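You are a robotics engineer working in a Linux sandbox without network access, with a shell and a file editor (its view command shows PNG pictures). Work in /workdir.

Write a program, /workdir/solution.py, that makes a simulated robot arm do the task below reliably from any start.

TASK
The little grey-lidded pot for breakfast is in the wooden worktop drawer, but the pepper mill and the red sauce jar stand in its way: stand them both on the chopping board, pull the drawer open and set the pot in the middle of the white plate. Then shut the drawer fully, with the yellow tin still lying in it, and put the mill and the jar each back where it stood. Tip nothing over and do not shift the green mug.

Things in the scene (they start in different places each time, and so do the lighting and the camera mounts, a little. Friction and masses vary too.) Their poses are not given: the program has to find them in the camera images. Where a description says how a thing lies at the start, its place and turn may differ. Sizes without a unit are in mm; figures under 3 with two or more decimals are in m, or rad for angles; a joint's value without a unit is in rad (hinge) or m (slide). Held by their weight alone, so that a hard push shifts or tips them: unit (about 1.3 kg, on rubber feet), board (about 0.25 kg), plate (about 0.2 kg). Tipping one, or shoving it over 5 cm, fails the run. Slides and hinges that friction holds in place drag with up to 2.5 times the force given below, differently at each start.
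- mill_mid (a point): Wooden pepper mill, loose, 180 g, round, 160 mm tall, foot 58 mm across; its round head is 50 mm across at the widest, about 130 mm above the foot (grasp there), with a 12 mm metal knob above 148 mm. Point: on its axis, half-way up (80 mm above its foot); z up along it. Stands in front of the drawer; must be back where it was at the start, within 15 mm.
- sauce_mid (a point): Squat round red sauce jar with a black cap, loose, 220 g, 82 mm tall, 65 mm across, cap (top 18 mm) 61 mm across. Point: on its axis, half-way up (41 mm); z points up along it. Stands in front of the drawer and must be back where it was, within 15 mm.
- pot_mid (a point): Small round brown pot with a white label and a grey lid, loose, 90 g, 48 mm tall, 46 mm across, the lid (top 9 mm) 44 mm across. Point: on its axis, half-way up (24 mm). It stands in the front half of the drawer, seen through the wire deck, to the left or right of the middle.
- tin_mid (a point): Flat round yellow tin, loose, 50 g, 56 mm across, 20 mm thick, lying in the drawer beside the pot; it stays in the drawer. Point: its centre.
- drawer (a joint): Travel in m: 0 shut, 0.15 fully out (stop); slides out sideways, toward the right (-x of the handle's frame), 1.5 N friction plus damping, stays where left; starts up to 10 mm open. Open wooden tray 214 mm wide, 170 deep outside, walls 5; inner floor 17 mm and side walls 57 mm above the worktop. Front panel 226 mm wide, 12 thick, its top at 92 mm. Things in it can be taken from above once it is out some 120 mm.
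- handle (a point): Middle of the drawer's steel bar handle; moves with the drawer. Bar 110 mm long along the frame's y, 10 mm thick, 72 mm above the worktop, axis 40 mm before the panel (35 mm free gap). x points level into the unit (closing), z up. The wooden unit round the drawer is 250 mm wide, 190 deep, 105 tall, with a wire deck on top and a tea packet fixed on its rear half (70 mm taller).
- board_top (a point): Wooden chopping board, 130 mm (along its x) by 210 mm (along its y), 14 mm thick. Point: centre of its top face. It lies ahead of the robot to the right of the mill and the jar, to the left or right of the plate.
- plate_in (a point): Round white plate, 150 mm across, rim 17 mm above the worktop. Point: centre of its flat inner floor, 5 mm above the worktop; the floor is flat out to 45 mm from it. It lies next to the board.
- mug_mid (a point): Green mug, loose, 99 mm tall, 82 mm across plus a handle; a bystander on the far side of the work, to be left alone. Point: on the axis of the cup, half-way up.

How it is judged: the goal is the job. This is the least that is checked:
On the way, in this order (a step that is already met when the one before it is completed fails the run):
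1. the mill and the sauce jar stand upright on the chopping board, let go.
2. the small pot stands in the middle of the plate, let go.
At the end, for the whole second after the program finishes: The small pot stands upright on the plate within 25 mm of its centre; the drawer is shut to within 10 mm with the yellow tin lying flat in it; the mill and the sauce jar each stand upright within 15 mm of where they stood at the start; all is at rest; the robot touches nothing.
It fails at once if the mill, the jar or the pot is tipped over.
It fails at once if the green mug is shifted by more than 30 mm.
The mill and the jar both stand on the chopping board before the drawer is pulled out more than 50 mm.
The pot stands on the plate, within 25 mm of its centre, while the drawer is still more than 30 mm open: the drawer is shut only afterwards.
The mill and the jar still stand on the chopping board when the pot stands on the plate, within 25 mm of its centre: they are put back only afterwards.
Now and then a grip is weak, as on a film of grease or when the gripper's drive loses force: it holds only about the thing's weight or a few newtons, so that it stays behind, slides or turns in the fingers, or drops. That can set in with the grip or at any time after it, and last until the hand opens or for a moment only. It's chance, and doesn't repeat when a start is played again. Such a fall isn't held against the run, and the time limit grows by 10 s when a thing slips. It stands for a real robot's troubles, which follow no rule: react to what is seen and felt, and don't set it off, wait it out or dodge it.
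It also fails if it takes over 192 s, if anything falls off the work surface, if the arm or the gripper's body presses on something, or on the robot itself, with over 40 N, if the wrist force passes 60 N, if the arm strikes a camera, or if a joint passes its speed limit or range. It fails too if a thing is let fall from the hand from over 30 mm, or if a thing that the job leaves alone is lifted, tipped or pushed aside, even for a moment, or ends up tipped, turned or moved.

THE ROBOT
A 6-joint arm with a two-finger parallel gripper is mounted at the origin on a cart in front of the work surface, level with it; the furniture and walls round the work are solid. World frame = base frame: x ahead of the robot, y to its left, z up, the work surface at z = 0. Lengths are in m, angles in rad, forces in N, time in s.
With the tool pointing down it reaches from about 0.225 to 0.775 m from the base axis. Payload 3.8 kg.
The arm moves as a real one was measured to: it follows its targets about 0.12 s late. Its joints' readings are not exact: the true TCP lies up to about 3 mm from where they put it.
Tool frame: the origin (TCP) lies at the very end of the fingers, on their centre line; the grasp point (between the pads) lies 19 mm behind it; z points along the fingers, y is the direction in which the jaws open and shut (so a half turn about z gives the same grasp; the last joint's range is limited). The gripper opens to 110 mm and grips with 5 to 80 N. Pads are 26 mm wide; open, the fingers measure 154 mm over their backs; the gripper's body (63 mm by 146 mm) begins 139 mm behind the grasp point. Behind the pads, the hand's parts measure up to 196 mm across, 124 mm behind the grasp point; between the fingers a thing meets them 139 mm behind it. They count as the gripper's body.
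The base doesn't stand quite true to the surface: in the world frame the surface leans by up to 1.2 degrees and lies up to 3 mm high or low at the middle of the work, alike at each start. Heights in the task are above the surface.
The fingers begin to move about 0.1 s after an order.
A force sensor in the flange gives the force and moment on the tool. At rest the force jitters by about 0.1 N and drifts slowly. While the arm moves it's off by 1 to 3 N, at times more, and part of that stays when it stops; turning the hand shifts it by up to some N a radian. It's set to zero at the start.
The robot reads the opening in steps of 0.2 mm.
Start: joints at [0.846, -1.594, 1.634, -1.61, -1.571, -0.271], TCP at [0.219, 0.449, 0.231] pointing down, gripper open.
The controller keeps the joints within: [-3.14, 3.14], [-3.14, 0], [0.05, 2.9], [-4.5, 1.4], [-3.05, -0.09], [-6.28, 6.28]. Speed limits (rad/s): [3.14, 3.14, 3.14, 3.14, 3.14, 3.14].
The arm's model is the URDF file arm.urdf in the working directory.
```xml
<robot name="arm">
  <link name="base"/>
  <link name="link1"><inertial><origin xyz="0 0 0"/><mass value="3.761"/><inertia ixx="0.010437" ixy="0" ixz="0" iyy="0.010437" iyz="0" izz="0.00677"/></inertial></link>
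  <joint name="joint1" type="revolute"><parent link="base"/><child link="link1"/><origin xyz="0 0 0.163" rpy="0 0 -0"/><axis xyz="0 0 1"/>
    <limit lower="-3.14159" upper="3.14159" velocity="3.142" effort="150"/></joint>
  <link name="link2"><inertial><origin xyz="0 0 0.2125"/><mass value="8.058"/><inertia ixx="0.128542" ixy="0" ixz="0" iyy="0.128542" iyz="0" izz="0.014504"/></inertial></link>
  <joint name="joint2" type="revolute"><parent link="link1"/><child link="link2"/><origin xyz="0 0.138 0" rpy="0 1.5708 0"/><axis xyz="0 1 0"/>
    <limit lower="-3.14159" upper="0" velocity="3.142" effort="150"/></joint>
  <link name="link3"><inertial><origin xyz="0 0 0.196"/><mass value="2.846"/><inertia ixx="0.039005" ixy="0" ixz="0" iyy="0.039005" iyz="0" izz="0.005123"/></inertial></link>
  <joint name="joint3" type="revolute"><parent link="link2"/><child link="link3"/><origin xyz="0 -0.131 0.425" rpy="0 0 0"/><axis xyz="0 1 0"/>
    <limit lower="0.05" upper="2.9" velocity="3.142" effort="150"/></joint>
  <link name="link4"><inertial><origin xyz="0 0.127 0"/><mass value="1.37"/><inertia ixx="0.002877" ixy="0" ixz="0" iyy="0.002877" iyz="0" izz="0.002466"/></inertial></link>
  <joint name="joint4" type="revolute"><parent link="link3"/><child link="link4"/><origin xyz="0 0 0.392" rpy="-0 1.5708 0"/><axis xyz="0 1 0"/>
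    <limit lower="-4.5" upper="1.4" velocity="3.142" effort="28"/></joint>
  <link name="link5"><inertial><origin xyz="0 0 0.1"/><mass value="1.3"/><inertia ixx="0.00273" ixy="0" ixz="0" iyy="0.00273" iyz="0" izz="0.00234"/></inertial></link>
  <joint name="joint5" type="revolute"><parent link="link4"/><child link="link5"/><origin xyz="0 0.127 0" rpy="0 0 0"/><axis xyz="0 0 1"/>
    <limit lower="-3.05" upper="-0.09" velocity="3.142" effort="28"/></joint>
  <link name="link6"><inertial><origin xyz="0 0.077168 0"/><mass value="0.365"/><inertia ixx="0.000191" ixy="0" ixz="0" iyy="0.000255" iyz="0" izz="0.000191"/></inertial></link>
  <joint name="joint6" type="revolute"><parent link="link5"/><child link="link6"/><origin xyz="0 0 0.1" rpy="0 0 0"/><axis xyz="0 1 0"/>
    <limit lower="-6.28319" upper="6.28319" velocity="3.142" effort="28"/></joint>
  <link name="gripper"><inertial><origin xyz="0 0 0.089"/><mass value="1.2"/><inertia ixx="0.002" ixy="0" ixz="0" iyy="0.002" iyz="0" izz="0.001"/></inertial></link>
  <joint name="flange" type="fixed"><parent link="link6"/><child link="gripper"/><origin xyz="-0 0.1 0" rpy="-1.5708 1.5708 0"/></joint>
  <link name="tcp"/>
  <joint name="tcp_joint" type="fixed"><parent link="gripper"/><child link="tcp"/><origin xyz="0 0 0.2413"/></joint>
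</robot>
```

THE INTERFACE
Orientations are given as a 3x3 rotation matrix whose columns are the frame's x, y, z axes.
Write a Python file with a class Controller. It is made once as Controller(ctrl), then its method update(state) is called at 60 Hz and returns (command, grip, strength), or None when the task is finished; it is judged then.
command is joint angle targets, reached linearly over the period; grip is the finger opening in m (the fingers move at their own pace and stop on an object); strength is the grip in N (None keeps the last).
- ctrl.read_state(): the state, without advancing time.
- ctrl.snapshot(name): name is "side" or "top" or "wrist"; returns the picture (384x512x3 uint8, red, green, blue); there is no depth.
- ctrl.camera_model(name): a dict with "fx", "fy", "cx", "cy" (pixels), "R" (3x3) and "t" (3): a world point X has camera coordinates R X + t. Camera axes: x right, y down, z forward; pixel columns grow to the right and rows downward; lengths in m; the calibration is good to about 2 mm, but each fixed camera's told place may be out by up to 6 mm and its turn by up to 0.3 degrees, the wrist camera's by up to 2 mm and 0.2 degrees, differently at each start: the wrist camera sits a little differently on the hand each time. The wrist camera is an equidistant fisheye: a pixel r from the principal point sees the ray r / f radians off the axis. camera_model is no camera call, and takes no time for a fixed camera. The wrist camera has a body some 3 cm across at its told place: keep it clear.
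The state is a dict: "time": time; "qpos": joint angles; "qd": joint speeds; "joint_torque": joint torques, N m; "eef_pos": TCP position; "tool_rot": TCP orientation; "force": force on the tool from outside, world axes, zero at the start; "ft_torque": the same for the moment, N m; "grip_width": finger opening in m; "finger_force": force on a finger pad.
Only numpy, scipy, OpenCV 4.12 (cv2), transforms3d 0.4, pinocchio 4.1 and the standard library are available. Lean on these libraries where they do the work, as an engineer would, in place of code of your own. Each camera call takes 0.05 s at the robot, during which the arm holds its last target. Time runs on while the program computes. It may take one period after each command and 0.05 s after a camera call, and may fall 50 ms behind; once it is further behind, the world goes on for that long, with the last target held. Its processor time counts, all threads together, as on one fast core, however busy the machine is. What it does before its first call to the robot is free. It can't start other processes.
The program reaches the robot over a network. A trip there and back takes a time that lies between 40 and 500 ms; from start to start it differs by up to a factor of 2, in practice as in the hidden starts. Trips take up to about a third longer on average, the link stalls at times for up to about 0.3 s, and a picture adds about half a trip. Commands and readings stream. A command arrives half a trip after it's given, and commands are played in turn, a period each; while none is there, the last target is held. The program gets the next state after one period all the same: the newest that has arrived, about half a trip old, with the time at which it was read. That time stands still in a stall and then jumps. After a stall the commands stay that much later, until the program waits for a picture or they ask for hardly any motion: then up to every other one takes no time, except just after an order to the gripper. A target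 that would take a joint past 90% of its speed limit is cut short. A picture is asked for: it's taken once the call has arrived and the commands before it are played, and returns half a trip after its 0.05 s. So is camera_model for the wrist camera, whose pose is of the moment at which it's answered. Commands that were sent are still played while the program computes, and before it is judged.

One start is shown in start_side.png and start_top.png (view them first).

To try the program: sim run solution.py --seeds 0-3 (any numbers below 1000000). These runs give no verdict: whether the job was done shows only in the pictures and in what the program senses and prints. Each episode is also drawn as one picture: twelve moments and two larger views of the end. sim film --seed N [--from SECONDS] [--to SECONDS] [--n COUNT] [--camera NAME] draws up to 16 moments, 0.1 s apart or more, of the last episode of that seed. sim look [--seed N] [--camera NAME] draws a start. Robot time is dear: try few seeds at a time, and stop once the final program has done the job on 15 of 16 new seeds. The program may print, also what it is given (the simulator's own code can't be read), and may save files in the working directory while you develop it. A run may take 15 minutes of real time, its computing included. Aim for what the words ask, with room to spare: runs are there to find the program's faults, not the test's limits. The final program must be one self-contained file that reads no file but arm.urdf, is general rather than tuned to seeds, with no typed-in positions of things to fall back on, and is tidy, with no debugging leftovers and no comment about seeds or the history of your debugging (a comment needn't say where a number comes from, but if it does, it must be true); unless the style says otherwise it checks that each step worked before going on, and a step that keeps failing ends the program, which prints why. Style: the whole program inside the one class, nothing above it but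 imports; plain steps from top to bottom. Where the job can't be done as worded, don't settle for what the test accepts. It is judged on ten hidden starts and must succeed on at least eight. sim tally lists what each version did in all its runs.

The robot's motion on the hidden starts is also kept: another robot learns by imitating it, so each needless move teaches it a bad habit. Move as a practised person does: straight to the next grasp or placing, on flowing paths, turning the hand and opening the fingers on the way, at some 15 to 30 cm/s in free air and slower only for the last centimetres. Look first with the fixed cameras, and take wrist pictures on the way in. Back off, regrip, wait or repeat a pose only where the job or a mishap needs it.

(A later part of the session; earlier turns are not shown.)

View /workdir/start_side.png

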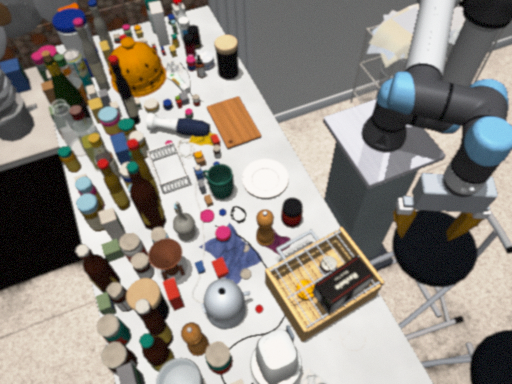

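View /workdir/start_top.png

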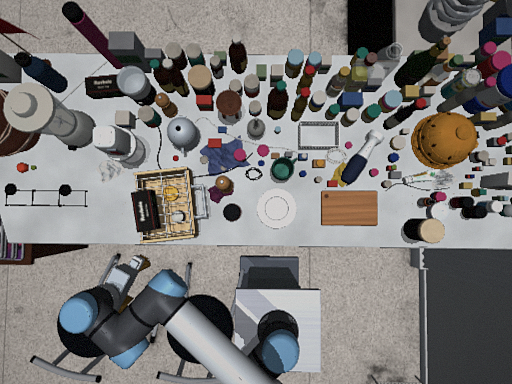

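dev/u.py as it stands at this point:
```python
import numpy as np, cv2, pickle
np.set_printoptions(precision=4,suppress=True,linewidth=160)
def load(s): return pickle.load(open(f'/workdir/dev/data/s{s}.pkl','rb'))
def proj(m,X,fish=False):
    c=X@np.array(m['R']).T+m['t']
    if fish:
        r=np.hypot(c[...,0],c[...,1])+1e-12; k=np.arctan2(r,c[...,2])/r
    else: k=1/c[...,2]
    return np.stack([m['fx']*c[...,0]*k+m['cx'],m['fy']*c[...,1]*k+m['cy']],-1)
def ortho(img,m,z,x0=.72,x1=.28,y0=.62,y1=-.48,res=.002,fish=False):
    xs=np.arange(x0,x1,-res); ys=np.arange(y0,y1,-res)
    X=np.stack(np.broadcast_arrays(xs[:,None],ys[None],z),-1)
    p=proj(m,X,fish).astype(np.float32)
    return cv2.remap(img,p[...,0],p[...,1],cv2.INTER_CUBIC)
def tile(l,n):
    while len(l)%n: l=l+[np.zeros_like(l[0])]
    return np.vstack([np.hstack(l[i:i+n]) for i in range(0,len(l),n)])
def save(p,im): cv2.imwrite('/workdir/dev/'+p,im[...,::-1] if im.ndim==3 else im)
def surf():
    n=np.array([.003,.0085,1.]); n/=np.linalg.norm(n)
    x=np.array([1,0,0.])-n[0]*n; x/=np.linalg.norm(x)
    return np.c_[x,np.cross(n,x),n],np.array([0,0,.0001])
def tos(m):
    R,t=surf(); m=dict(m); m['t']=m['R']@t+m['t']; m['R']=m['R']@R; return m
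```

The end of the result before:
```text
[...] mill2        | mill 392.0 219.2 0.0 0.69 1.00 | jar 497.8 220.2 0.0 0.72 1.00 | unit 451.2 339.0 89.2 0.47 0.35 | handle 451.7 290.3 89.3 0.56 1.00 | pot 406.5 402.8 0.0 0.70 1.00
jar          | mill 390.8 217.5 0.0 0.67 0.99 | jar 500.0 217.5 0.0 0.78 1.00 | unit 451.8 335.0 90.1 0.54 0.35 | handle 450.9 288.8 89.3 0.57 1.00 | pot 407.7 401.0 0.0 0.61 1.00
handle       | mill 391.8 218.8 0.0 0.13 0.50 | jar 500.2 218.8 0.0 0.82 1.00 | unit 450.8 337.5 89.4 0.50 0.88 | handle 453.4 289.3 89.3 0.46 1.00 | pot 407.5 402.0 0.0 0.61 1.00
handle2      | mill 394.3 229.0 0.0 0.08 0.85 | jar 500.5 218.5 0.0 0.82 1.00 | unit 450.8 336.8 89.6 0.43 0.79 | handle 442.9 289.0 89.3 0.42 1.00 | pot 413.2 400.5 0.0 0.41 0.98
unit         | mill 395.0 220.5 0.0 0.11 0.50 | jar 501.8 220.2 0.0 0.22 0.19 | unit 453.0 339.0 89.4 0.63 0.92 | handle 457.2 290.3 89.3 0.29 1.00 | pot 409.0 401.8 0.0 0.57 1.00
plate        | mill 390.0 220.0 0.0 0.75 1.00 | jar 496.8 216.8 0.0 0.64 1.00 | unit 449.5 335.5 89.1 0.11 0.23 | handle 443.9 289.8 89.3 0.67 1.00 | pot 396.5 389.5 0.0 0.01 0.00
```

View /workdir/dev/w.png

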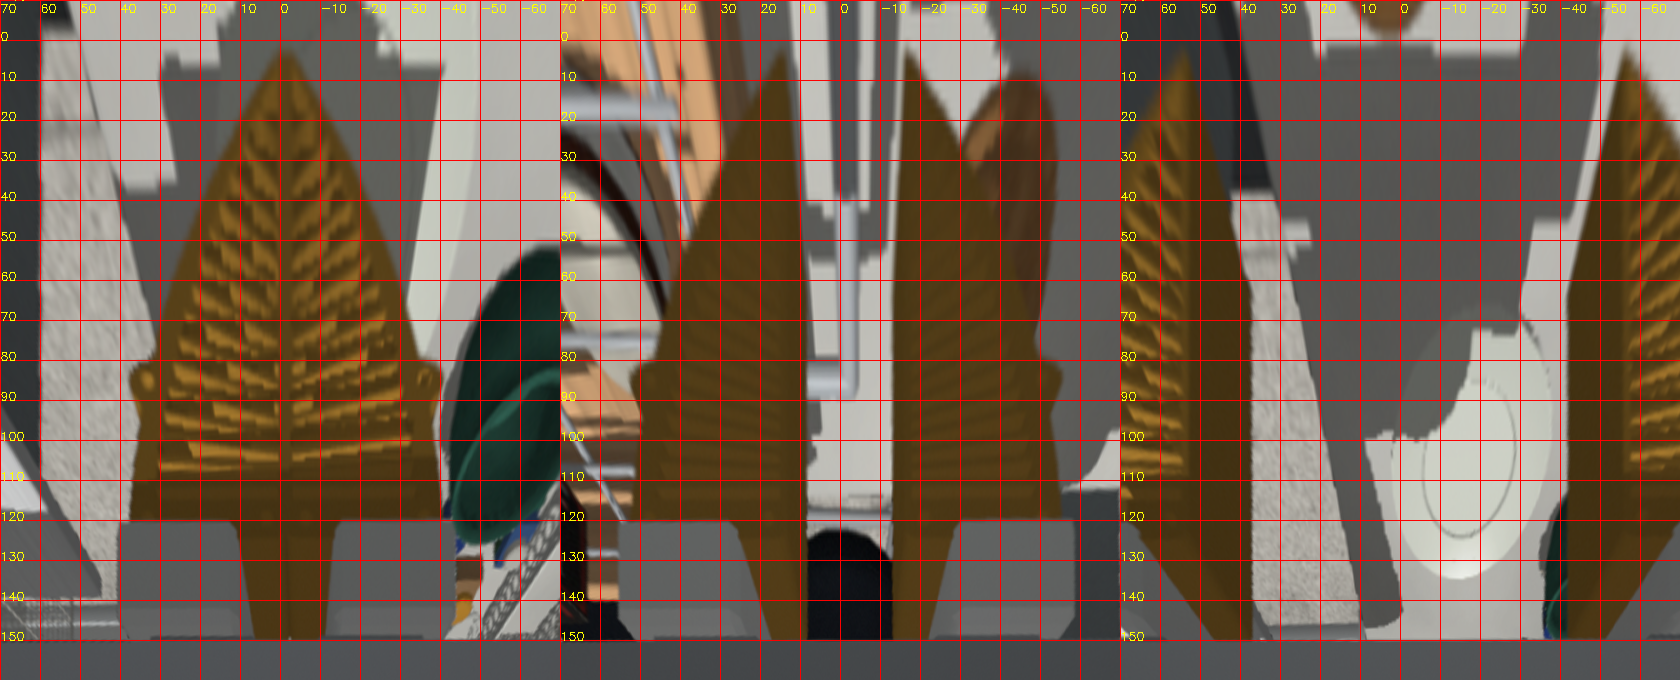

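```bash
cd /workdir; cat > solution.py <<'E'
from types import SimpleNamespace

import cv2
import numpy as np
import pinocchio as pin
from scipy.ndimage import gaussian_filter1d, uniform_filter1d


class Controller:
    """Clears the mill and the jar, fetches the pot from the drawer, and tidies up again.

    A pose is (x, y, z, yaw) in the worktop's frame. The hand always points down; its yaw is the
    side on which the wrist camera sits, and the jaws open across that direction.
    Steps are generators that yield once per control period.
    """

    DT = 1 / 60
    WORKTOP_SLOPE = (-0.003, -0.0085)   # dz/dx, dz/dy in the base frame, measured by touch
    SPEED, ACCELERATION = 0.26, 0.8
    BOARD_TOP, PLATE_FLOOR, DRAWER_FLOOR = 0.014, 0.005, 0.017
    BAR_OUT, BAR_GRASP, BAR_OPENING = 0.040, 0.057, 0.024
    DRAWER_OPEN = 0.143
    TRIES = 4

    def __init__(self, ctrl):
        cv2.setNumThreads(1)
        self.model = pin.buildModelFromUrdf("arm.urdf")
        self.data = self.model.createData()
        self.tcp = self.model.getFrameId("tcp")
        up = np.array([-self.WORKTOP_SLOPE[0], -self.WORKTOP_SLOPE[1], 1.0])
        self.worktop = pin.Quaternion.FromTwoVectors(np.array([0.0, 0.0, 1.0]), up).matrix()
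        self.shapes = self.make_shapes()
        # grasp: height of the fingertips above the foot; width: what the jaws read on the thing
        self.things = dict(
            mill=SimpleNamespace(height=0.160, radius=0.029, grasp=0.108, width=0.050, opening=0.080),
            jar=SimpleNamespace(height=0.082, radius=0.033, grasp=0.037, width=0.065, opening=0.089),
            pot=SimpleNamespace(height=0.048, radius=0.023, grasp=0.020, width=0.046, opening=0.063))
        self.at = {}            # pose of everything seen so far
        self.travel = 0.0       # how far the drawer is out
        self.held = None

        self.ctrl = ctrl
        self.state = ctrl.read_state()
        self.q = np.array(self.state["qpos"], float)
        self.target = self.hand()
        self.grip, self.strength = 0.110, 15.0
        self.steps = self.job()

    def update(self, state):
        self.state = state
        try:
            next(self.steps)
        except StopIteration:
            print("Done.")
            return None
        except RuntimeError as why:
            print("Stopped:", why)
            return None
        return self.q.copy(), self.grip, self.strength

    # ---------------------------------------------------------------- the job

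    def job(self):
        self.survey()

        yield from self.approach("mill")
        self.look_at_work_area()
        mill_home = self.at["mill"].copy()
        yield from self.move_thing("mill", self.board_spot(0.060), 0.020)

        yield from self.approach("jar")
        self.locate("jar")
        jar_home = self.at["jar"].copy()
        yield from self.move_thing("jar", self.board_spot(-0.027), 0.020)

        yield from self.open_drawer()
        yield from self.move_thing("pot", self.at["plate"] + [0, 0, self.PLATE_FLOOR, 0], 0.014)
        yield from self.shut_drawer()

        yield from self.move_thing("jar", jar_home, 0.009)
        yield from self.move_thing("mill", mill_home, 0.009)

        yield from self.follow([self.target + [0, 0, 0.09, 0]])
        yield from self.settle()

    def survey(self):
        """Find everything with the top camera."""
        self.calibrate_wrist()
        view = self.look("top")
        self.find(view, "unit", self.in_reach(0.008, np.pi / 2 + np.arange(-0.3, 0.31, 0.15)), 0.13)
        self.find(view, "board", self.in_reach(0.012, np.arange(-0.6, 0.61, 0.2)), 0.13)
        self.find(view, "mug", self.in_reach(0.012))
        self.find(view, "plate", self.in_reach(0.004), by_outline=True)
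        before_drawer = self.area(self.offset(self.at["unit"], -0.16), 0.10, 0.15, 0.003)
        self.find(view, "mill", before_drawer)
        self.find(view, "jar", before_drawer)

    def look_at_work_area(self):
        """From above the mill: measure what is near, and correct the top camera's offset by it."""
        view = self.look("wrist")
        before = self.at["mill"]
        self.find(view, "mill", self.area(before, 0.02, 0.02, 0.003))
        for name in ("unit", "board", "mug", "plate", "jar"):
            self.at[name] = self.at[name] + (self.at["mill"] - before) * [1, 1, 0, 0]
        self.measure_drawer(view, 0.0, 0.012)

    def locate(self, name):
        self.find(self.look("wrist"), name, self.area(self.at[name], 0.02, 0.02, 0.003))

    def board_spot(self, away):
        """A place on the board's long axis, `away` from its centre on the side far from the drawer."""
        spots = [self.offset(self.at["board"], 0, y, self.BOARD_TOP) for y in (-abs(away), abs(away))]
        spots.sort(key=lambda spot: self.distance(spot, self.at["unit"]))
        return spots[int(away > 0)]

    # ---------------------------------------------------------------- picking and placing

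    def move_thing(self, name, goal, tolerance):
        """Stand a thing at the goal; pick it up again if it slips away or ends up off the mark."""
        for _ in range(self.TRIES):
            if not (yield from self.pick(name)):
                print(f"The {name} is not in the fingers.")
                yield from self.recover(name)
            elif not (yield from self.carry(name, goal)):
                print(f"The {name} slipped from the fingers.")
                yield from self.recover(name)
            elif not (yield from self.let_go(name, goal)):
                print(f"The {name} is not where it was set down.")
                yield from self.recover(name)
            if self.distance(self.at[name], goal) < tolerance and abs(self.at[name][2] - goal[2]) < 0.004:
                return
        raise RuntimeError(f"could not put the {name} in its place in {self.TRIES} tries")

    def grasp_pose(self, name, foot):
        return np.r_[foot[:2], foot[2] + self.things[name].grasp, self.at["unit"][3]]

    def approach(self, name):
        """Go to just above a thing, from where the wrist camera has a clear view of it."""
        thing = self.things[name]
        above = self.grasp_pose(name, self.at[name])
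        above[2] = max(self.at[name][2] + thing.height + 0.03, 0.125)
        yield from self.go(above, thing.opening)
        yield from self.pause(0.08)

    def pick(self, name):
        thing = self.things[name]
        self.strength = 15.0
        yield from self.go(self.grasp_pose(name, self.at[name]), thing.opening)
        width = yield from self.close_on(thing.width)
        return abs(width - thing.width) < 0.006

    def carry(self, name, goal):
        """Carry the gripped thing to the goal and set it down; False if it is lost on the way."""
        thing = self.things[name]
        self.held = name
        lift = [self.state["force"][2]]
        def lost():
            return self.state["grip_width"] < 0.006
        def landed(push):
            return self.state["force"][2] - np.median(lift) > push
        end = self.grasp_pose(name, goal)
        for _ in self.go(end):
            if self.state["grip_width"] > thing.width - 0.006:
                self.at[name] = self.hand() * [1, 1, 0, 0]
            lift.append(self.state["force"][2])
            if lost() or (self.distance(self.hand(), end) < 0.01 and landed(6.0)):
                break
            yield
        else:
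            yield from self.settle()
            while not lost() and not landed(1.5) and self.target[2] > end[2] - 0.003:
                yield from self.step(self.target - [0, 0, 0.005 * self.DT, 0])
        self.held = None
        return not lost()

    def let_go(self, name, goal):
        """Open the fingers and check in the wrist picture that the thing stands between them."""
        yield from self.open_to(self.things[name].opening)
        pose, quality = self.fit(self.look("wrist"), name, goal, 0.02)
        self.at[name] = pose if quality > 1 else goal
        return quality > 1

    def recover(self, name):
        """Look for a thing that got away, on whatever may carry it now."""
        thing = self.things[name]
        yield from self.open_to(thing.opening)
        self.at[name][2] = self.support(self.at[name])
        yield from self.approach(name)
        places = self.area(self.at[name], 0.09, 0.09, 0.003)
        places[:, 2] = self.support(places)
        self.find(self.look("wrist"), name, places)

    def support(self, poses):
        """Height of what lies under a place: worktop, board, plate or drawer floor."""
        drawer = self.offset(self.at["unit"], 0.095 - self.travel)
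        return np.select([self.gap(poses, self.at["board"], 0.065, 0.105) < 0,
                          self.gap(poses, self.at["plate"], 0, 0) < 0.075,
                          self.gap(poses, drawer, 0.085, 0.107) < 0],
                         [self.BOARD_TOP, self.PLATE_FLOOR, self.DRAWER_FLOOR], 0.0)

    # ---------------------------------------------------------------- the drawer

    def open_drawer(self):
        """Pull the drawer out, and end above the pot with its place measured."""
        for _ in range(self.TRIES):
            yield from self.go(self.bar_pose(self.travel) + [0, 0, 0.075, 0], self.BAR_OPENING)
            yield from self.pause(0.08)
            view = self.look("wrist")
            self.measure_drawer(view, self.travel - 0.012, self.travel + 0.012)
            if "pot" not in self.at:
                self.find(view, "pot", self.drawer_floor(), least=0.8)
            yield from self.take_handle()
            start = self.travel
            yield from self.follow([self.bar_pose(self.DRAWER_OPEN)], speed=0.16)
            self.travel = self.DRAWER_OPEN
            self.at["pot"] = self.offset(np.r_[self.at["pot"][:3], self.at["unit"][3]], start - self.travel)
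            yield from self.open_to(self.BAR_OPENING)
            yield from self.approach("pot")
            view = self.look("wrist")
            self.measure_travel(view, 0.0, 0.15)
            if self.travel > 0.13:
                self.find(view, "pot", self.drawer_floor())
                return
            print("The drawer did not come out far enough.")
            self.at["pot"] = self.offset(self.at["pot"], self.DRAWER_OPEN - self.travel)
        raise RuntimeError("could not open the drawer")

    def shut_drawer(self):
        """Push the drawer in until it is felt to stop, and check it in the wrist picture."""
        inward = self.offset(np.r_[0, 0, 0, self.at["unit"][3]], 1.0) * [1, 1, 0, 0]
        for _ in range(self.TRIES):
            yield from self.take_handle()
            yield from self.follow([self.bar_pose(0.003)], speed=0.16)
            drag = []
            for travel in np.arange(0.003, -0.005, -0.005 * self.DT):
                drag.append(-self.state["force"] @ inward[:3])
                if len(drag) > 12 and drag[-1] > np.median(drag) + 4:
                    break
                yield from self.step(self.bar_pose(travel))
            yield from self.follow([self.bar_pose(travel + 0.001)])
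            yield from self.open_to(self.BAR_OPENING)
            self.measure_drawer(self.look("wrist"), -0.004, 0.15)
            if self.travel < 0.004:
                return
            print("The drawer is not shut yet.")
        raise RuntimeError("could not shut the drawer")

    def take_handle(self):
        self.strength = 8.0
        yield from self.go(self.bar_pose(self.travel), self.BAR_OPENING)
        width = yield from self.close_on(0.010)
        if not 0.006 < width < 0.016:
            raise RuntimeError("the handle is not in the fingers")

    def bar_pose(self, travel):
        return self.offset(self.at["unit"], -self.BAR_OUT - travel, 0, self.BAR_GRASP) - [0, 0, 0, np.pi / 2]

    def drawer_floor(self):
        return self.area(self.offset(self.at["unit"], 0.07 - self.travel, 0, self.DRAWER_FLOOR), 0.04, 0.08, 0.004)

    def measure_drawer(self, view, least, most):
        pose, quality = self.fit(view, "unit", self.at["unit"], 0.008, 0.03)
        if quality > 0.6:
            self.at["unit"] = pose
        self.measure_travel(view, least, most)

    def measure_travel(self, view, least, most):
        travels = np.arange(least, most, 0.0005)
        poses = np.array([self.offset(self.at["unit"], -travel) for travel in travels])
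        self.travel = travels[np.argmax(self.outline_score(view, "drawer", poses) + self.colour_score(view, "drawer", poses))]

    # ---------------------------------------------------------------- fingers

    def close_on(self, width):
        """Close gently on something of this width, and return the opening once the fingers rest."""
        while self.grip > max(width - 0.012, 0):
            self.grip = max(self.grip - 0.08 * self.DT, 0)
            yield
        self.grip = 0.0
        seen = []
        for _ in range(120):
            if not seen or self.state["time"] > seen[-1][0]:
                seen.append((self.state["time"], self.state["grip_width"]))
            recent = [w for _, w in seen[-4:]]
            if len(recent) == 4 and np.ptp(recent) < 0.0005 and (self.state["finger_force"] > 1 or recent[-1] < 0.003):
                break
            yield
        return self.state["grip_width"]

    def open_to(self, opening):
        self.grip = opening
        for _ in range(90):
            if self.state["grip_width"] > opening - 0.006:
                return
            yield
        raise RuntimeError("the fingers do not open")

    # ---------------------------------------------------------------- arm motion

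    def go(self, goal, opening=None):
        """Move the hand to a pose, in one arc over whatever is in the way."""
        start = self.target
        span = self.distance(start, goal)
        if span < 0.025 and abs(goal[3] - start[3]) < 0.2:
            path = [np.r_[goal[:2], max(goal[2], start[2] - 0.015), goal[3]], goal]
        else:
            share = np.linspace(0, 1, int(span / 0.005) + 3)
            line = start + share[:, None] * (goal - start)
            line[:, 3] = start[3] + share ** 2 * (3 - 2 * share) * (goal[3] - start[3])
            line[:, 2] = self.taut(share, self.clear_height(line, opening))
            path = [*line, goal]
        yield from self.follow(path, opening)

    def clear_height(self, line, opening):
        """For each pose of a line, the lowest height at which the hand and its load pass freely."""
        half = max(self.grip, opening) / 2 if opening else self.things[self.held].width / 2
        # upright cylinders: (offset along the jaws, radius, height of the underside above the tips)
        parts = [(0, 0.015, 0.0), (0, 0.035, 0.15)]
        for side in (-1, 1):
            parts += [(side * (half + 0.006), 0.014, 0.0), (side * (half + 0.022), 0.02, 0.035)]
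        margin = 0.02
        if self.held:
            parts.append((0, self.things[self.held].radius, -self.things[self.held].grasp))
            margin = 0.03
        need = np.maximum(np.linspace(line[0, 2], line[-1, 2], len(line)), 0.06)
        jaws = np.c_[-np.sin(line[:, 3]), np.cos(line[:, 3])]
        for along, radius, underside in parts:
            for pose, half_x, half_y, round_, top in self.obstacles():
                near = self.gap(line[:, :2] + along * jaws, pose, half_x, half_y) < round_ + radius + 0.012
                need[near] = np.maximum(need[near], top - underside + margin)
        return need

    def obstacles(self):
        """Rounded boxes: (pose, half length, half width, corner radius, height of the top)."""
        unit = self.at["unit"]
        boxes = [(unit, 9, 9, 0, 0.0),
                 (self.offset(unit, 0.095), 0.095, 0.125, 0, 0.105),
                 (self.offset(unit, 0.145), 0.045, 0.09, 0, 0.175),
                 (self.offset(unit, 0.006 - self.travel), 0.006, 0.113, 0, 0.092),
                 (self.offset(unit, 0.085 - self.travel), 0.085, 0.107, 0, 0.065),
                 (self.offset(unit, -0.02 - self.travel), 0.025, 0.06, 0, 0.077),
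                 (self.at["board"], 0.065, 0.105, 0, self.BOARD_TOP),
                 (self.at["plate"], 0, 0, 0.075, 0.017),
                 (self.at["mug"], 0, 0, 0.055, 0.099)]
        for name, thing in self.things.items():
            if name != self.held and name in self.at:
                boxes.append((self.at[name], 0, 0, thing.radius, self.at[name][2] + thing.height))
        return boxes

    @staticmethod
    def taut(x, y):
        """The line that a string pulled tight over the points would take."""
        hull = [0]
        while hull[-1] < len(x) - 1:
            i = hull[-1]
            hull.append(i + 1 + int(np.argmax((y[i + 1:] - y[i]) / (x[i + 1:] - x[i]))))
        return np.interp(x, x[hull], y[hull])

    def follow(self, path, opening=None, speed=SPEED):
        """Run through waypoints with rounded corners, changing the opening once clear of the start."""
        start, first_grip = self.target, self.grip
        poses = self.timed(np.array([start, *path]), speed)
        away = np.linalg.norm(poses[:, :2] - start[:2], axis=1)
        change = np.clip(away / away[-1] * 2 - 0.3, 0, 1) if away[-1] > 0.025 else np.ones(len(poses))
        for pose, share in zip(poses, change):
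            if opening:
                self.grip = first_grip + share * (opening - first_grip)
            yield from self.step(pose)

    def timed(self, points, speed):
        """One pose per period along a polyline: smooth, and slow for the last centimetres."""
        scale = np.array([1, 1, 1, 0.16])       # a radian of turn counts as 16 cm of travel
        along = np.r_[0, np.cumsum(np.linalg.norm(np.diff(points * scale, axis=0), axis=1) + 1e-9)]
        s = np.linspace(0, along[-1], int(along[-1] / 0.001) + 3)
        curve = np.stack([np.interp(s, along, column) for column in points.T], 1)
        curve = np.pad(curve, ((60, 60), (0, 0)), mode="reflect", reflect_type="odd")
        curve = gaussian_filter1d(curve, 13, axis=0)[60:-60]
        chords = np.diff(curve * scale, axis=0)
        ds = np.linalg.norm(chords, axis=1) + 1e-9
        bend = np.linalg.norm(np.diff(chords / ds[:, None], axis=0), axis=1) / ds[1:]
        s = np.r_[0, np.cumsum(ds)]
        limit = np.minimum(speed, np.sqrt(1.3 * self.ACCELERATION / (np.r_[0, bend, 0] + 1e-6)))
        if self.held or self.grip == 0:
            limit = np.minimum(limit, 0.02 + 4 * (s[-1] - s))
        limit[[0, -1]] = 0
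        rising = np.minimum.accumulate(limit ** 2 - 2 * self.ACCELERATION * s) + 2 * self.ACCELERATION * s
        falling = np.minimum.accumulate((limit ** 2 + 2 * self.ACCELERATION * s)[::-1])[::-1] - 2 * self.ACCELERATION * s
        v = np.sqrt(np.maximum(np.minimum(rising, falling), 0))
        t = np.r_[0, np.cumsum(2 * ds / (v[1:] + v[:-1] + 1e-9))]
        progress = np.interp(np.arange(-2, t[-1] / self.DT + 4) * self.DT, t, s)
        progress = uniform_filter1d(progress, 7, mode="nearest")
        return np.stack([np.interp(progress, s, column) for column in curve.T], 1)

    def step(self, pose):
        """Aim the hand at a pose for one period."""
        if np.linalg.norm(self.state["force"]) > 45:
            raise RuntimeError("the hand has run into something")
        c, s = np.cos(pose[3]), np.sin(pose[3])
        goal = pin.SE3(self.worktop @ [[-c, -s, 0], [-s, c, 0], [0, 0, -1]], self.worktop @ pose[:3])
        for _ in range(3):
            jacobian = pin.computeFrameJacobian(self.model, self.data, self.q, self.tcp)
            pin.framesForwardKinematics(self.model, self.data, self.q)
            self.q = self.q + np.linalg.solve(jacobian, pin.log(self.data.oMf[self.tcp].actInv(goal)).vector)
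        self.target = pose
        yield

    def pause(self, seconds):
        for _ in range(round(seconds / self.DT)):
            yield

    def settle(self):
        """Wait until the arm has caught up with its target."""
        for _ in range(40):
            if np.linalg.norm((self.hand() - self.target)[:3]) < 0.0006:
                return
            yield

    def hand(self):
        x_axis = self.worktop.T @ self.state["tool_rot"][:, 0]
        return np.r_[self.worktop.T @ self.state["eef_pos"], np.arctan2(-x_axis[1], -x_axis[0])]

    # ---------------------------------------------------------------- plane geometry

    @staticmethod
    def offset(pose, x, y=0.0, z=0.0):
        c, s = np.cos(pose[3]), np.sin(pose[3])
        return pose + [c * x - s * y, s * x + c * y, z, 0]

    @staticmethod
    def distance(a, b):
        return np.linalg.norm(a[:2] - b[:2])

    @staticmethod
    def gap(points, pose, half_x, half_y):
        """Signed distance of points from a rectangle, seen from above."""
        c, s = np.cos(pose[3]), np.sin(pose[3])
        out = np.abs((points[..., :2] - pose[:2]) @ [[c, -s], [s, c]]) - [half_x, half_y]
        return np.linalg.norm(np.maximum(out, 0), axis=-1) + np.minimum(out.max(-1), 0)

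    @staticmethod
    def area(pose, half_x, half_y, step, turns=(0.0,)):
        """A grid of poses round a pose, along its own axes."""
        xs, ys = (np.arange(-round(half / step), round(half / step) + 1) * step for half in (half_x, half_y))
        x, y, turn = (a.ravel() for a in np.meshgrid(xs, ys, turns))
        c, s = np.cos(pose[3]), np.sin(pose[3])
        return pose + np.c_[c * x - s * y, s * x + c * y, 0 * x, turn]

    def in_reach(self, step, turns=(0.0,)):
        poses = self.area(np.zeros(4), 0.775, 0.775, step, turns)
        return poses[(poses[:, 0] > 0.225) & (np.hypot(poses[:, 0], poses[:, 1]) < 0.775)]

    # ---------------------------------------------------------------- vision

    def calibrate_wrist(self):
        """Note how the wrist camera sits on the hand, so that a picture needs no second call."""
        self.wrist = dict(self.ctrl.camera_model("wrist"))
        state = self.ctrl.read_state()
        self.wrist["t"] = self.wrist["t"] + self.wrist["R"] @ state["eef_pos"]
        self.wrist["R"] = self.wrist["R"] @ state["tool_rot"]

    def look(self, camera):
        """Take a picture and turn it into maps of colours and of edge directions."""
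        picture = self.ctrl.snapshot(camera)
        self.state = self.ctrl.read_state()
        if camera == "wrist":
            lens = self.wrist
            R = lens["R"] @ self.state["tool_rot"].T
            t = lens["t"] - R @ self.state["eef_pos"]
        else:
            lens = self.ctrl.camera_model(camera)
            R, t = lens["R"], lens["t"]
        return self.make_view(picture, R @ self.worktop, t, lens, camera == "wrist")

    @staticmethod
    def make_view(picture, R, t, lens, fisheye):
        # Take out haze and colour cast: the darkest things nearby are black, the worktop is white.
        small = picture[::4, ::4].astype(np.float32)
        white = np.percentile(small.reshape(-1, 3), 85, axis=0).astype(np.float32)
        haze = cv2.blur(cv2.erode(small.min(2), np.ones((31, 31))), (21, 21))
        haze = cv2.resize(np.minimum(haze, haze.min() + 0.15 * white.mean()), picture.shape[1::-1])
        r, g, b = ((channel - haze) / (level - haze) for channel, level in zip(cv2.split(picture), white))

        def ramp(x, zero, one):
            return np.clip((x - zero) / (one - zero), 0, 1)
        high, low = np.maximum(np.maximum(r, g), b), np.minimum(np.minimum(r, g), b)
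        red, green, bright = (np.abs(x) + 0.08 for x in (r, g, high))
        colours = dict(wood=ramp((r - b) / red, 0.15, 0.3) * ramp((g - b) / red, 0.04, 0.12),
                       black=ramp(high, 0.4, 0.18) * ramp(high - low, 0.12, 0.06),
                       grey=ramp((high - low) / bright, 0.3, 0.15) * ramp(high, 0.12, 0.25),
                       green=ramp((g - r) / green, 0.08, 0.22) * ramp((g - b) / green, -0.03, 0.05))

        # Edge direction as a doubled angle, so that faint and strong, rising and falling edges count alike.
        gx, gy = ([cv2.Sobel(x, cv2.CV_32F, *order, scale=0.125) for x in (r, g, b)] for order in ((1, 0), (0, 1)))
        xx, yy, xy = (cv2.GaussianBlur(sum(map(np.multiply, *pair)), (3, 3), 0.6)
                      for pair in ((gx, gx), (gy, gy), (gx, gy)))
        size = np.sqrt(xx + yy) + 1e-6
        gain = 1 / (size * (0.5 * size + cv2.GaussianBlur(size, (0, 0), 2.5) + 0.02))
        edges = cv2.merge([(xx - yy) * gain, 2 * xy * gain])
        return SimpleNamespace(R=R, t=t, lens=lens, fisheye=fisheye, colours=colours, edges=edges)

    def find(self, view, name, poses, turn=0.0, by_outline=False, least=1.0):
        """Pick the likeliest few of many poses, fit the thing's shape at each, and keep the best."""
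        chunks = np.array_split(poses, 1 + len(poses) // 4000)
        scores = np.concatenate([self.colour_score(view, name, chunk) for chunk in chunks])
        if by_outline:
            poses = poses[scores > 0.8]
            chunks = np.array_split(poses, 1 + len(poses) // 4000)
            scores = np.concatenate([self.outline_score(view, name, chunk) for chunk in chunks])
        fits = []
        for _ in range(3):
            guess = poses[np.argmax(scores)]
            fits.append(self.fit(view, name, guess, 0.014, turn))
            scores[self.gap(poses, guess, 0, 0) < 0.016] = -1
        pose, quality = max(fits, key=lambda fit: fit[1])
        if quality < least:
            raise RuntimeError(f"cannot see the {name}")
        self.at[name] = pose

    def fit(self, view, name, pose, reach, turn=0.0):
        """The best pose near a guess, on ever finer grids, and how well it matches (0 to about 2)."""
        step = 0.002 if view.fisheye else 0.004
        turns = int(np.ceil(turn / (8 * step)))
        for _ in range(4):
            poses = self.area(pose, reach, reach, step, np.arange(-turns, turns + 1) * 8 * step)
            scores = self.outline_score(view, name, poses) + self.colour_score(view, name, poses)
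            pose, reach, step, turns = poses[np.argmax(scores)], step, step / 2, min(turns, 2)
        return pose, scores.max()

    def colour_score(self, view, name, poses):
        return np.mean([cv2.remap(view.colours[colour], *self.project(view, points, poses), cv2.INTER_LINEAR).mean(1)
                        for colour, points in self.shapes[name].patches], axis=0)

    def outline_score(self, view, name, poses):
        points, directions = np.hsplit(self.shapes[name].outline, 2)
        u, v = self.project(view, points, poses)
        du, dv = np.subtract(self.project(view, points + 0.002 * directions, poses), (u, v))
        seen = cv2.remap(view.edges, u, v, cv2.INTER_LINEAR)
        agreement = seen[..., 0] * (dv * dv - du * du) - seen[..., 1] * 2 * du * dv
        return (agreement / (du * du + dv * dv + 1e-9)).mean(1)

    @staticmethod
    def project(view, points, poses):
        """Pixel columns and rows, [pose, point], of a thing's points in each of its poses."""
        c, s = np.cos(poses[:, 3]), np.sin(poses[:, 3])
        points = np.float32(np.c_[points, np.ones(len(points))].T)
        x, y, z = (np.float32(np.c_[c * r[0] + s * r[1], c * r[1] - s * r[0], 0 * c + r[2], poses[:, :3] @ r + t]) @ points
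                   for r, t in zip(view.R, view.t))
        if view.fisheye:
            off_axis = np.sqrt(x * x + y * y) + 1e-9
            zoom = np.arctan2(off_axis, z) / off_axis
        else:
            zoom = 1 / z
        fx, fy, cx, cy = (float(view.lens[key]) for key in ("fx", "fy", "cx", "cy"))
        return x * zoom * fx + cx, y * zoom * fy + cy

    @staticmethod
    def make_shapes():
        """What each thing shows from above: outline points with their direction, and coloured patches.

        Things have their origin under their middle. The unit's lies under the middle of its front,
        with x pointing into it, and the drawer's coincides with that when it is shut.
        """
        def ring(radius, z, n=32):
            a = np.arange(n) * 2 * np.pi / n
            return np.c_[radius * np.cos(a), radius * np.sin(a), np.full(n, z), -np.sin(a), np.cos(a), np.zeros(n)]

        def lengthwise(x0, x1, ys, z, n):
            return np.array([(x, y, z, 1, 0, 0) for y in ys for x in np.linspace(x0, x1, n)])

        def crosswise(xs, y0, y1, z, n):
            return np.array([(x, y, z, 0, 1, 0) for x in xs for y in np.linspace(y0, y1, n)])

        def rectangle(x, y, z, n):
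            return [lengthwise(-0.9 * x, 0.9 * x, (-y, y), z, n), crosswise((-x, x), -0.9 * y, 0.9 * y, z, n)]

        def shape(outline, **patches):
            return SimpleNamespace(outline=np.vstack(outline),
                                   patches=[(colour, np.vstack(parts)[:, :3]) for colour, parts in patches.items()])

        return dict(
            mill=shape([ring(0.025, 0.130), ring(0.006, 0.154, 16)],
                       wood=[ring(0.013, 0.148, 10), ring(0.02, 0.140, 10)], grey=[ring(0.001, 0.155, 4)]),
            jar=shape([ring(0.0305, 0.082)], black=[ring(0.025, 0.082, 12), ring(0.01, 0.082, 4)]),
            pot=shape([ring(0.022, 0.048)], grey=[ring(0.017, 0.048, 12), ring(0.007, 0.048, 4)]),
            mug=shape([ring(0.041, 0.099)], green=[ring(0.035, 0.099, 12), ring(0.015, 0.099, 4)]),
            plate=shape([ring(0.045, 0.005, 40), ring(0.075, 0.017, 40)],
                        grey=[ring(0.03, 0.005, 6), ring(0.06, 0.012, 10)]),
            board=shape(rectangle(0.065, 0.105, 0.014, 12),
                        wood=rectangle(0.055, 0.095, 0.014, 4) + rectangle(0.025, 0.05, 0.014, 2),
                        grey=rectangle(0.075, 0.115, 0, 4)),
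            unit=shape([lengthwise(0.02, 0.08, np.linspace(-0.1, 0.1, 7), 0.104, 5),    # deck wires
                        crosswise((0.01, 0.095), -0.083, 0.083, 0.1, 12),               # deck rods
                        lengthwise(0.005, 0.185, (-0.125, 0.125), 0.1, 12)],            # side walls
                       wood=[lengthwise(0.005, 0.185, (-0.12, 0.12), 0.1, 8), crosswise((-0.002,), -0.1, 0.1, 0.092, 6)],
                       grey=[lengthwise(0.02, 0.17, (-0.14, 0.14), 0.1, 4), crosswise((-0.025,), -0.1, 0.1, 0.092, 4)],
                       black=[crosswise((0.128, 0.163), -0.06, 0.04, 0.175, 4)]),       # tea packet
            drawer=shape([crosswise((-0.045, -0.035), -0.045, 0.045, 0.072, 12),        # handle bar
                          lengthwise(-0.03, -0.01, (-0.0595, -0.0505, 0.0505, 0.0595), 0.072, 3),
                          crosswise((0, 0.012), -0.105, 0.105, 0.092, 12)],             # front panel
                         wood=[crosswise((0.006,), -0.1, 0.1, 0.092, 10)],
                         grey=[crosswise((-0.04,), -0.045, 0.045, 0.072, 6)]))
E
cat > dev/tail.py <<'E'


import pickle as _pk, hashlib as _hl, time as _tm
_Base = Controller
class Controller(_Base):
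    def __init__(s, ctrl):
        s._log=[]; s._pics=[]; s._ev=[]
        super().__init__(ctrl)
        s._id=_hl.md5(np.asarray(ctrl.camera_model('top')['t']).tobytes()).hexdigest()[:6]
    def _say(s,t): s._ev.append((s.state['time'],t))
    def make_view(s,picture,R,t,lens,fish):
        s._pics.append(dict(time=s.state['time'],img=picture,R=R,t=t,lens=lens,fish=fish,at={k:v.copy() for k,v in s.at.items()},travel=s.travel,hand=s.hand(),target=s.target.copy(),fits=[]))
        return _Base.make_view(picture,R,t,lens,fish)
    def fit(s,view,name,pose,*a,**k):
        r=super().fit(view,name,pose,*a,**k); s._pics[-1]['fits'].append((name,r[0].copy(),r[1])); return r
    def measure_travel(s,*a,**k):
        r=super().measure_travel(*a,**k); s._pics[-1]['fits'].append(('drawer',s.offset(s.at['unit'],-s.travel),s.travel)); return r
    def update(s,st):
        t0=_tm.process_time()
        try: r=super().update(st)
        except Exception:
            import traceback; print(traceback.format_exc()); r=None
        g=s.steps; names=[]
        while g is not None and getattr(g,'gi_frame',None): names.append(g.gi_frame.f_code.co_name); g=g.gi_yieldfrom
        s._log.append((st,s.target.copy(),s.grip,s.hand(),'/'.join(names[1:]),_tm.process_time()-t0))
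        if r is None or len(s._log)%900==0 and False:
            _pk.dump((s._log,s._pics,s.at),open(f'/workdir/dev/data/r_{s._id}.pkl','wb')); print('log',s._id)
        return r
E
cat > dev/run.sh <<'E'
#!/bin/bash
cd /workdir; cat solution.py ${TAIL:-dev/tail.py} > dev/logged.py
sim run dev/logged.py --seeds $1 | tee dev/last.log
awk '/^seed [0-9]+: /{s=$2} /^ *log /{print s,$2}' dev/last.log | tr -d : | while read s h; do mv dev/data/r_$h.pkl dev/data/r$s.pkl; done
E
chmod +x dev/run.sh
cat > dev/t2.py <<'E'
from u import *
import sys,time,os; os.chdir('/workdir'); sys.path.insert(0,'/workdir')
from solution import Controller
class Fake:
    def __init__(s,d): s.d=d
    def read_state(s): return s.d['s1']
    def snapshot(s,n): return s.d[n]
    def camera_model(s,n): return s.d[n+'_m']
if __name__=='__main__':
  for s in range(20):
    c=Controller(Fake(load(s))); Q={}
    f=c.fit
    def fit(v,n,*a):
        r=f(v,n,*a); Q.setdefault(n,[]).append(r[1]); return r
    c.fit=fit
    t=time.process_time(); c.survey(); t=time.process_time()-t
    print(s,f'{t:.2f}',c.at['unit'],' '.join(f'{n}:{max(q):.2f}' for n,q in Q.items()), c.at['plate'][:2],c.at['jar'][:2],c.at['mill'][:2])
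E
cd dev; OPENBLAS_NUM_THREADS=1 python3 t2.py
```

```text
0 0.59 [0.4539 0.3381 0.     1.5368] unit:1.33 board:1.88 mug:1.78 plate:1.56 mill:1.62 jar:1.52 [0.45   0.0295] [0.4997 0.212 ] [0.3939 0.2201]
1 0.58 [0.4619 0.3749 0.     1.6908] unit:1.29 board:1.94 mug:1.73 plate:1.62 mill:1.50 jar:1.82 [ 0.466 -0.021] [0.423  0.2342] [0.53   0.2406]
2 0.51 [0.4455 0.3326 0.     1.5428] unit:1.37 board:1.82 mug:1.73 plate:1.60 mill:1.48 jar:1.83 [ 0.389 -0.347] [0.3959 0.2029] [0.5025 0.2064]
3 0.37 [0.4621 0.3446 0.     1.6248] unit:1.24 board:1.94 mug:1.80 plate:1.57 mill:1.64 jar:1.69 [ 0.4105 -0.2575] [0.5243 0.2028] [0.4135 0.2068]
4 0.34 [0.4505 0.317  0.     1.5428] unit:1.33 board:1.93 mug:1.76 plate:1.48 mill:1.66 jar:1.70 [ 0.381 -0.279] [0.4973 0.1822] [0.3927 0.1806]
5 0.39 [0.4555 0.3905 0.     1.5988] unit:1.26 board:1.94 mug:1.72 plate:1.50 mill:1.57 jar:1.78 [ 0.4255 -0.043 ] [0.5064 0.2719] [0.4053 0.254 ]
6 0.37 [0.458  0.2874 0.     1.5948] unit:1.27 board:1.95 mug:1.52 plate:1.43 mill:1.52 jar:1.77 [ 0.4295 -0.3615] [0.4102 0.1548] [0.5209 0.1469]
7 0.41 [0.4645 0.3425 0.     1.5868] unit:1.33 board:1.95 mug:1.77 plate:1.59 mill:1.51 jar:1.93 [ 0.392 -0.359] [0.4175 0.2172] [0.5202 0.2079]
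8 0.43 [0.4616 0.3356 0.     1.6768] unit:1.21 board:1.93 mug:1.85 plate:1.54 mill:1.62 jar:1.65 [ 0.4175 -0.105 ] [0.5296 0.2076] [0.4246 0.1964]
9 0.45 [0.4725 0.2793 0.     1.6608] unit:1.32 board:1.82 mug:1.79 plate:1.59 mill:1.54 jar:1.93 [0.5065 0.023 ] [0.4253 0.1521] [0.541 0.149]
10 0.43 [0.4675 0.291  0.     1.5668] unit:1.39 board:1.98 mug:1.61 plate:1.66 mill:1.60 jar:1.62 [ 0.4215 -0.263 ] [0.5125 0.1688] [0.4074 0.1517]
11 0.40 [0.45   0.2599 0.     1.5428] unit:1.33 board:1.79 mug:1.66 plate:1.62 mill:1.59 jar:1.89 [ 0.3995 -0.257 ] [0.4998 0.1285] [0.3995 0.1373]
12 0.42 [0.4485 0.3585 0.     1.5588] unit:1.34 board:1.93 mug:1.74 plate:1.58 mill:1.55 jar:1.94 [0.438  0.0615] [0.3938 0.2161] [0.508  0.2328]
13 0.48 [0.4715 0.28   0.     1.5868] unit:1.36 board:1.92 mug:1.65 plate:1.68 mill:1.65 jar:1.78 [0.462 0.029] [0.5255 0.1578] [0.416  0.1546]
14 0.46 [0.472  0.3325 0.     1.6768] unit:1.26 board:1.94 mug:1.67 plate:1.58 mill:1.48 jar:1.84 [ 0.4475 -0.3085] [0.4283 0.1956] [0.5341 0.2128]
15 0.39 [0.4575 0.3439 0.     1.5428] unit:1.36 board:1.92 mug:1.54 plate:1.48 mill:1.57 jar:1.38 [0.4395 0.0255] [0.5062 0.226 ] [0.3997 0.2085]
16 0.37 [0.4702 0.3078 0.     1.6048] unit:1.32 board:1.90 mug:1.72 plate:1.53 mill:1.55 jar:1.92 [ 0.416  -0.0835] [0.4147 0.1598] [0.5319 0.1843]
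17 0.39 [0.448  0.3364 0.     1.5868] unit:1.32 board:1.95 mug:1.41 plate:1.65 mill:1.53 jar:1.87 [ 0.399 -0.345] [0.4017 0.1976] [0.5098 0.1918]
18 0.40 [0.4553 0.3456 0.     1.5488] unit:1.35 board:1.93 mug:1.82 plate:1.58 mill:1.50 jar:1.78 [ 0.4565 -0.0055] [0.3989 0.2163] [0.5083 0.2084]
19 0.52 [0.456  0.3315 0.     1.5508] unit:1.39 board:1.91 mug:1.71 plate:1.59 mill:1.45 jar:1.70 [0.428 0.03 ] [0.3984 0.2041] [0.5056 0.213 ]
```

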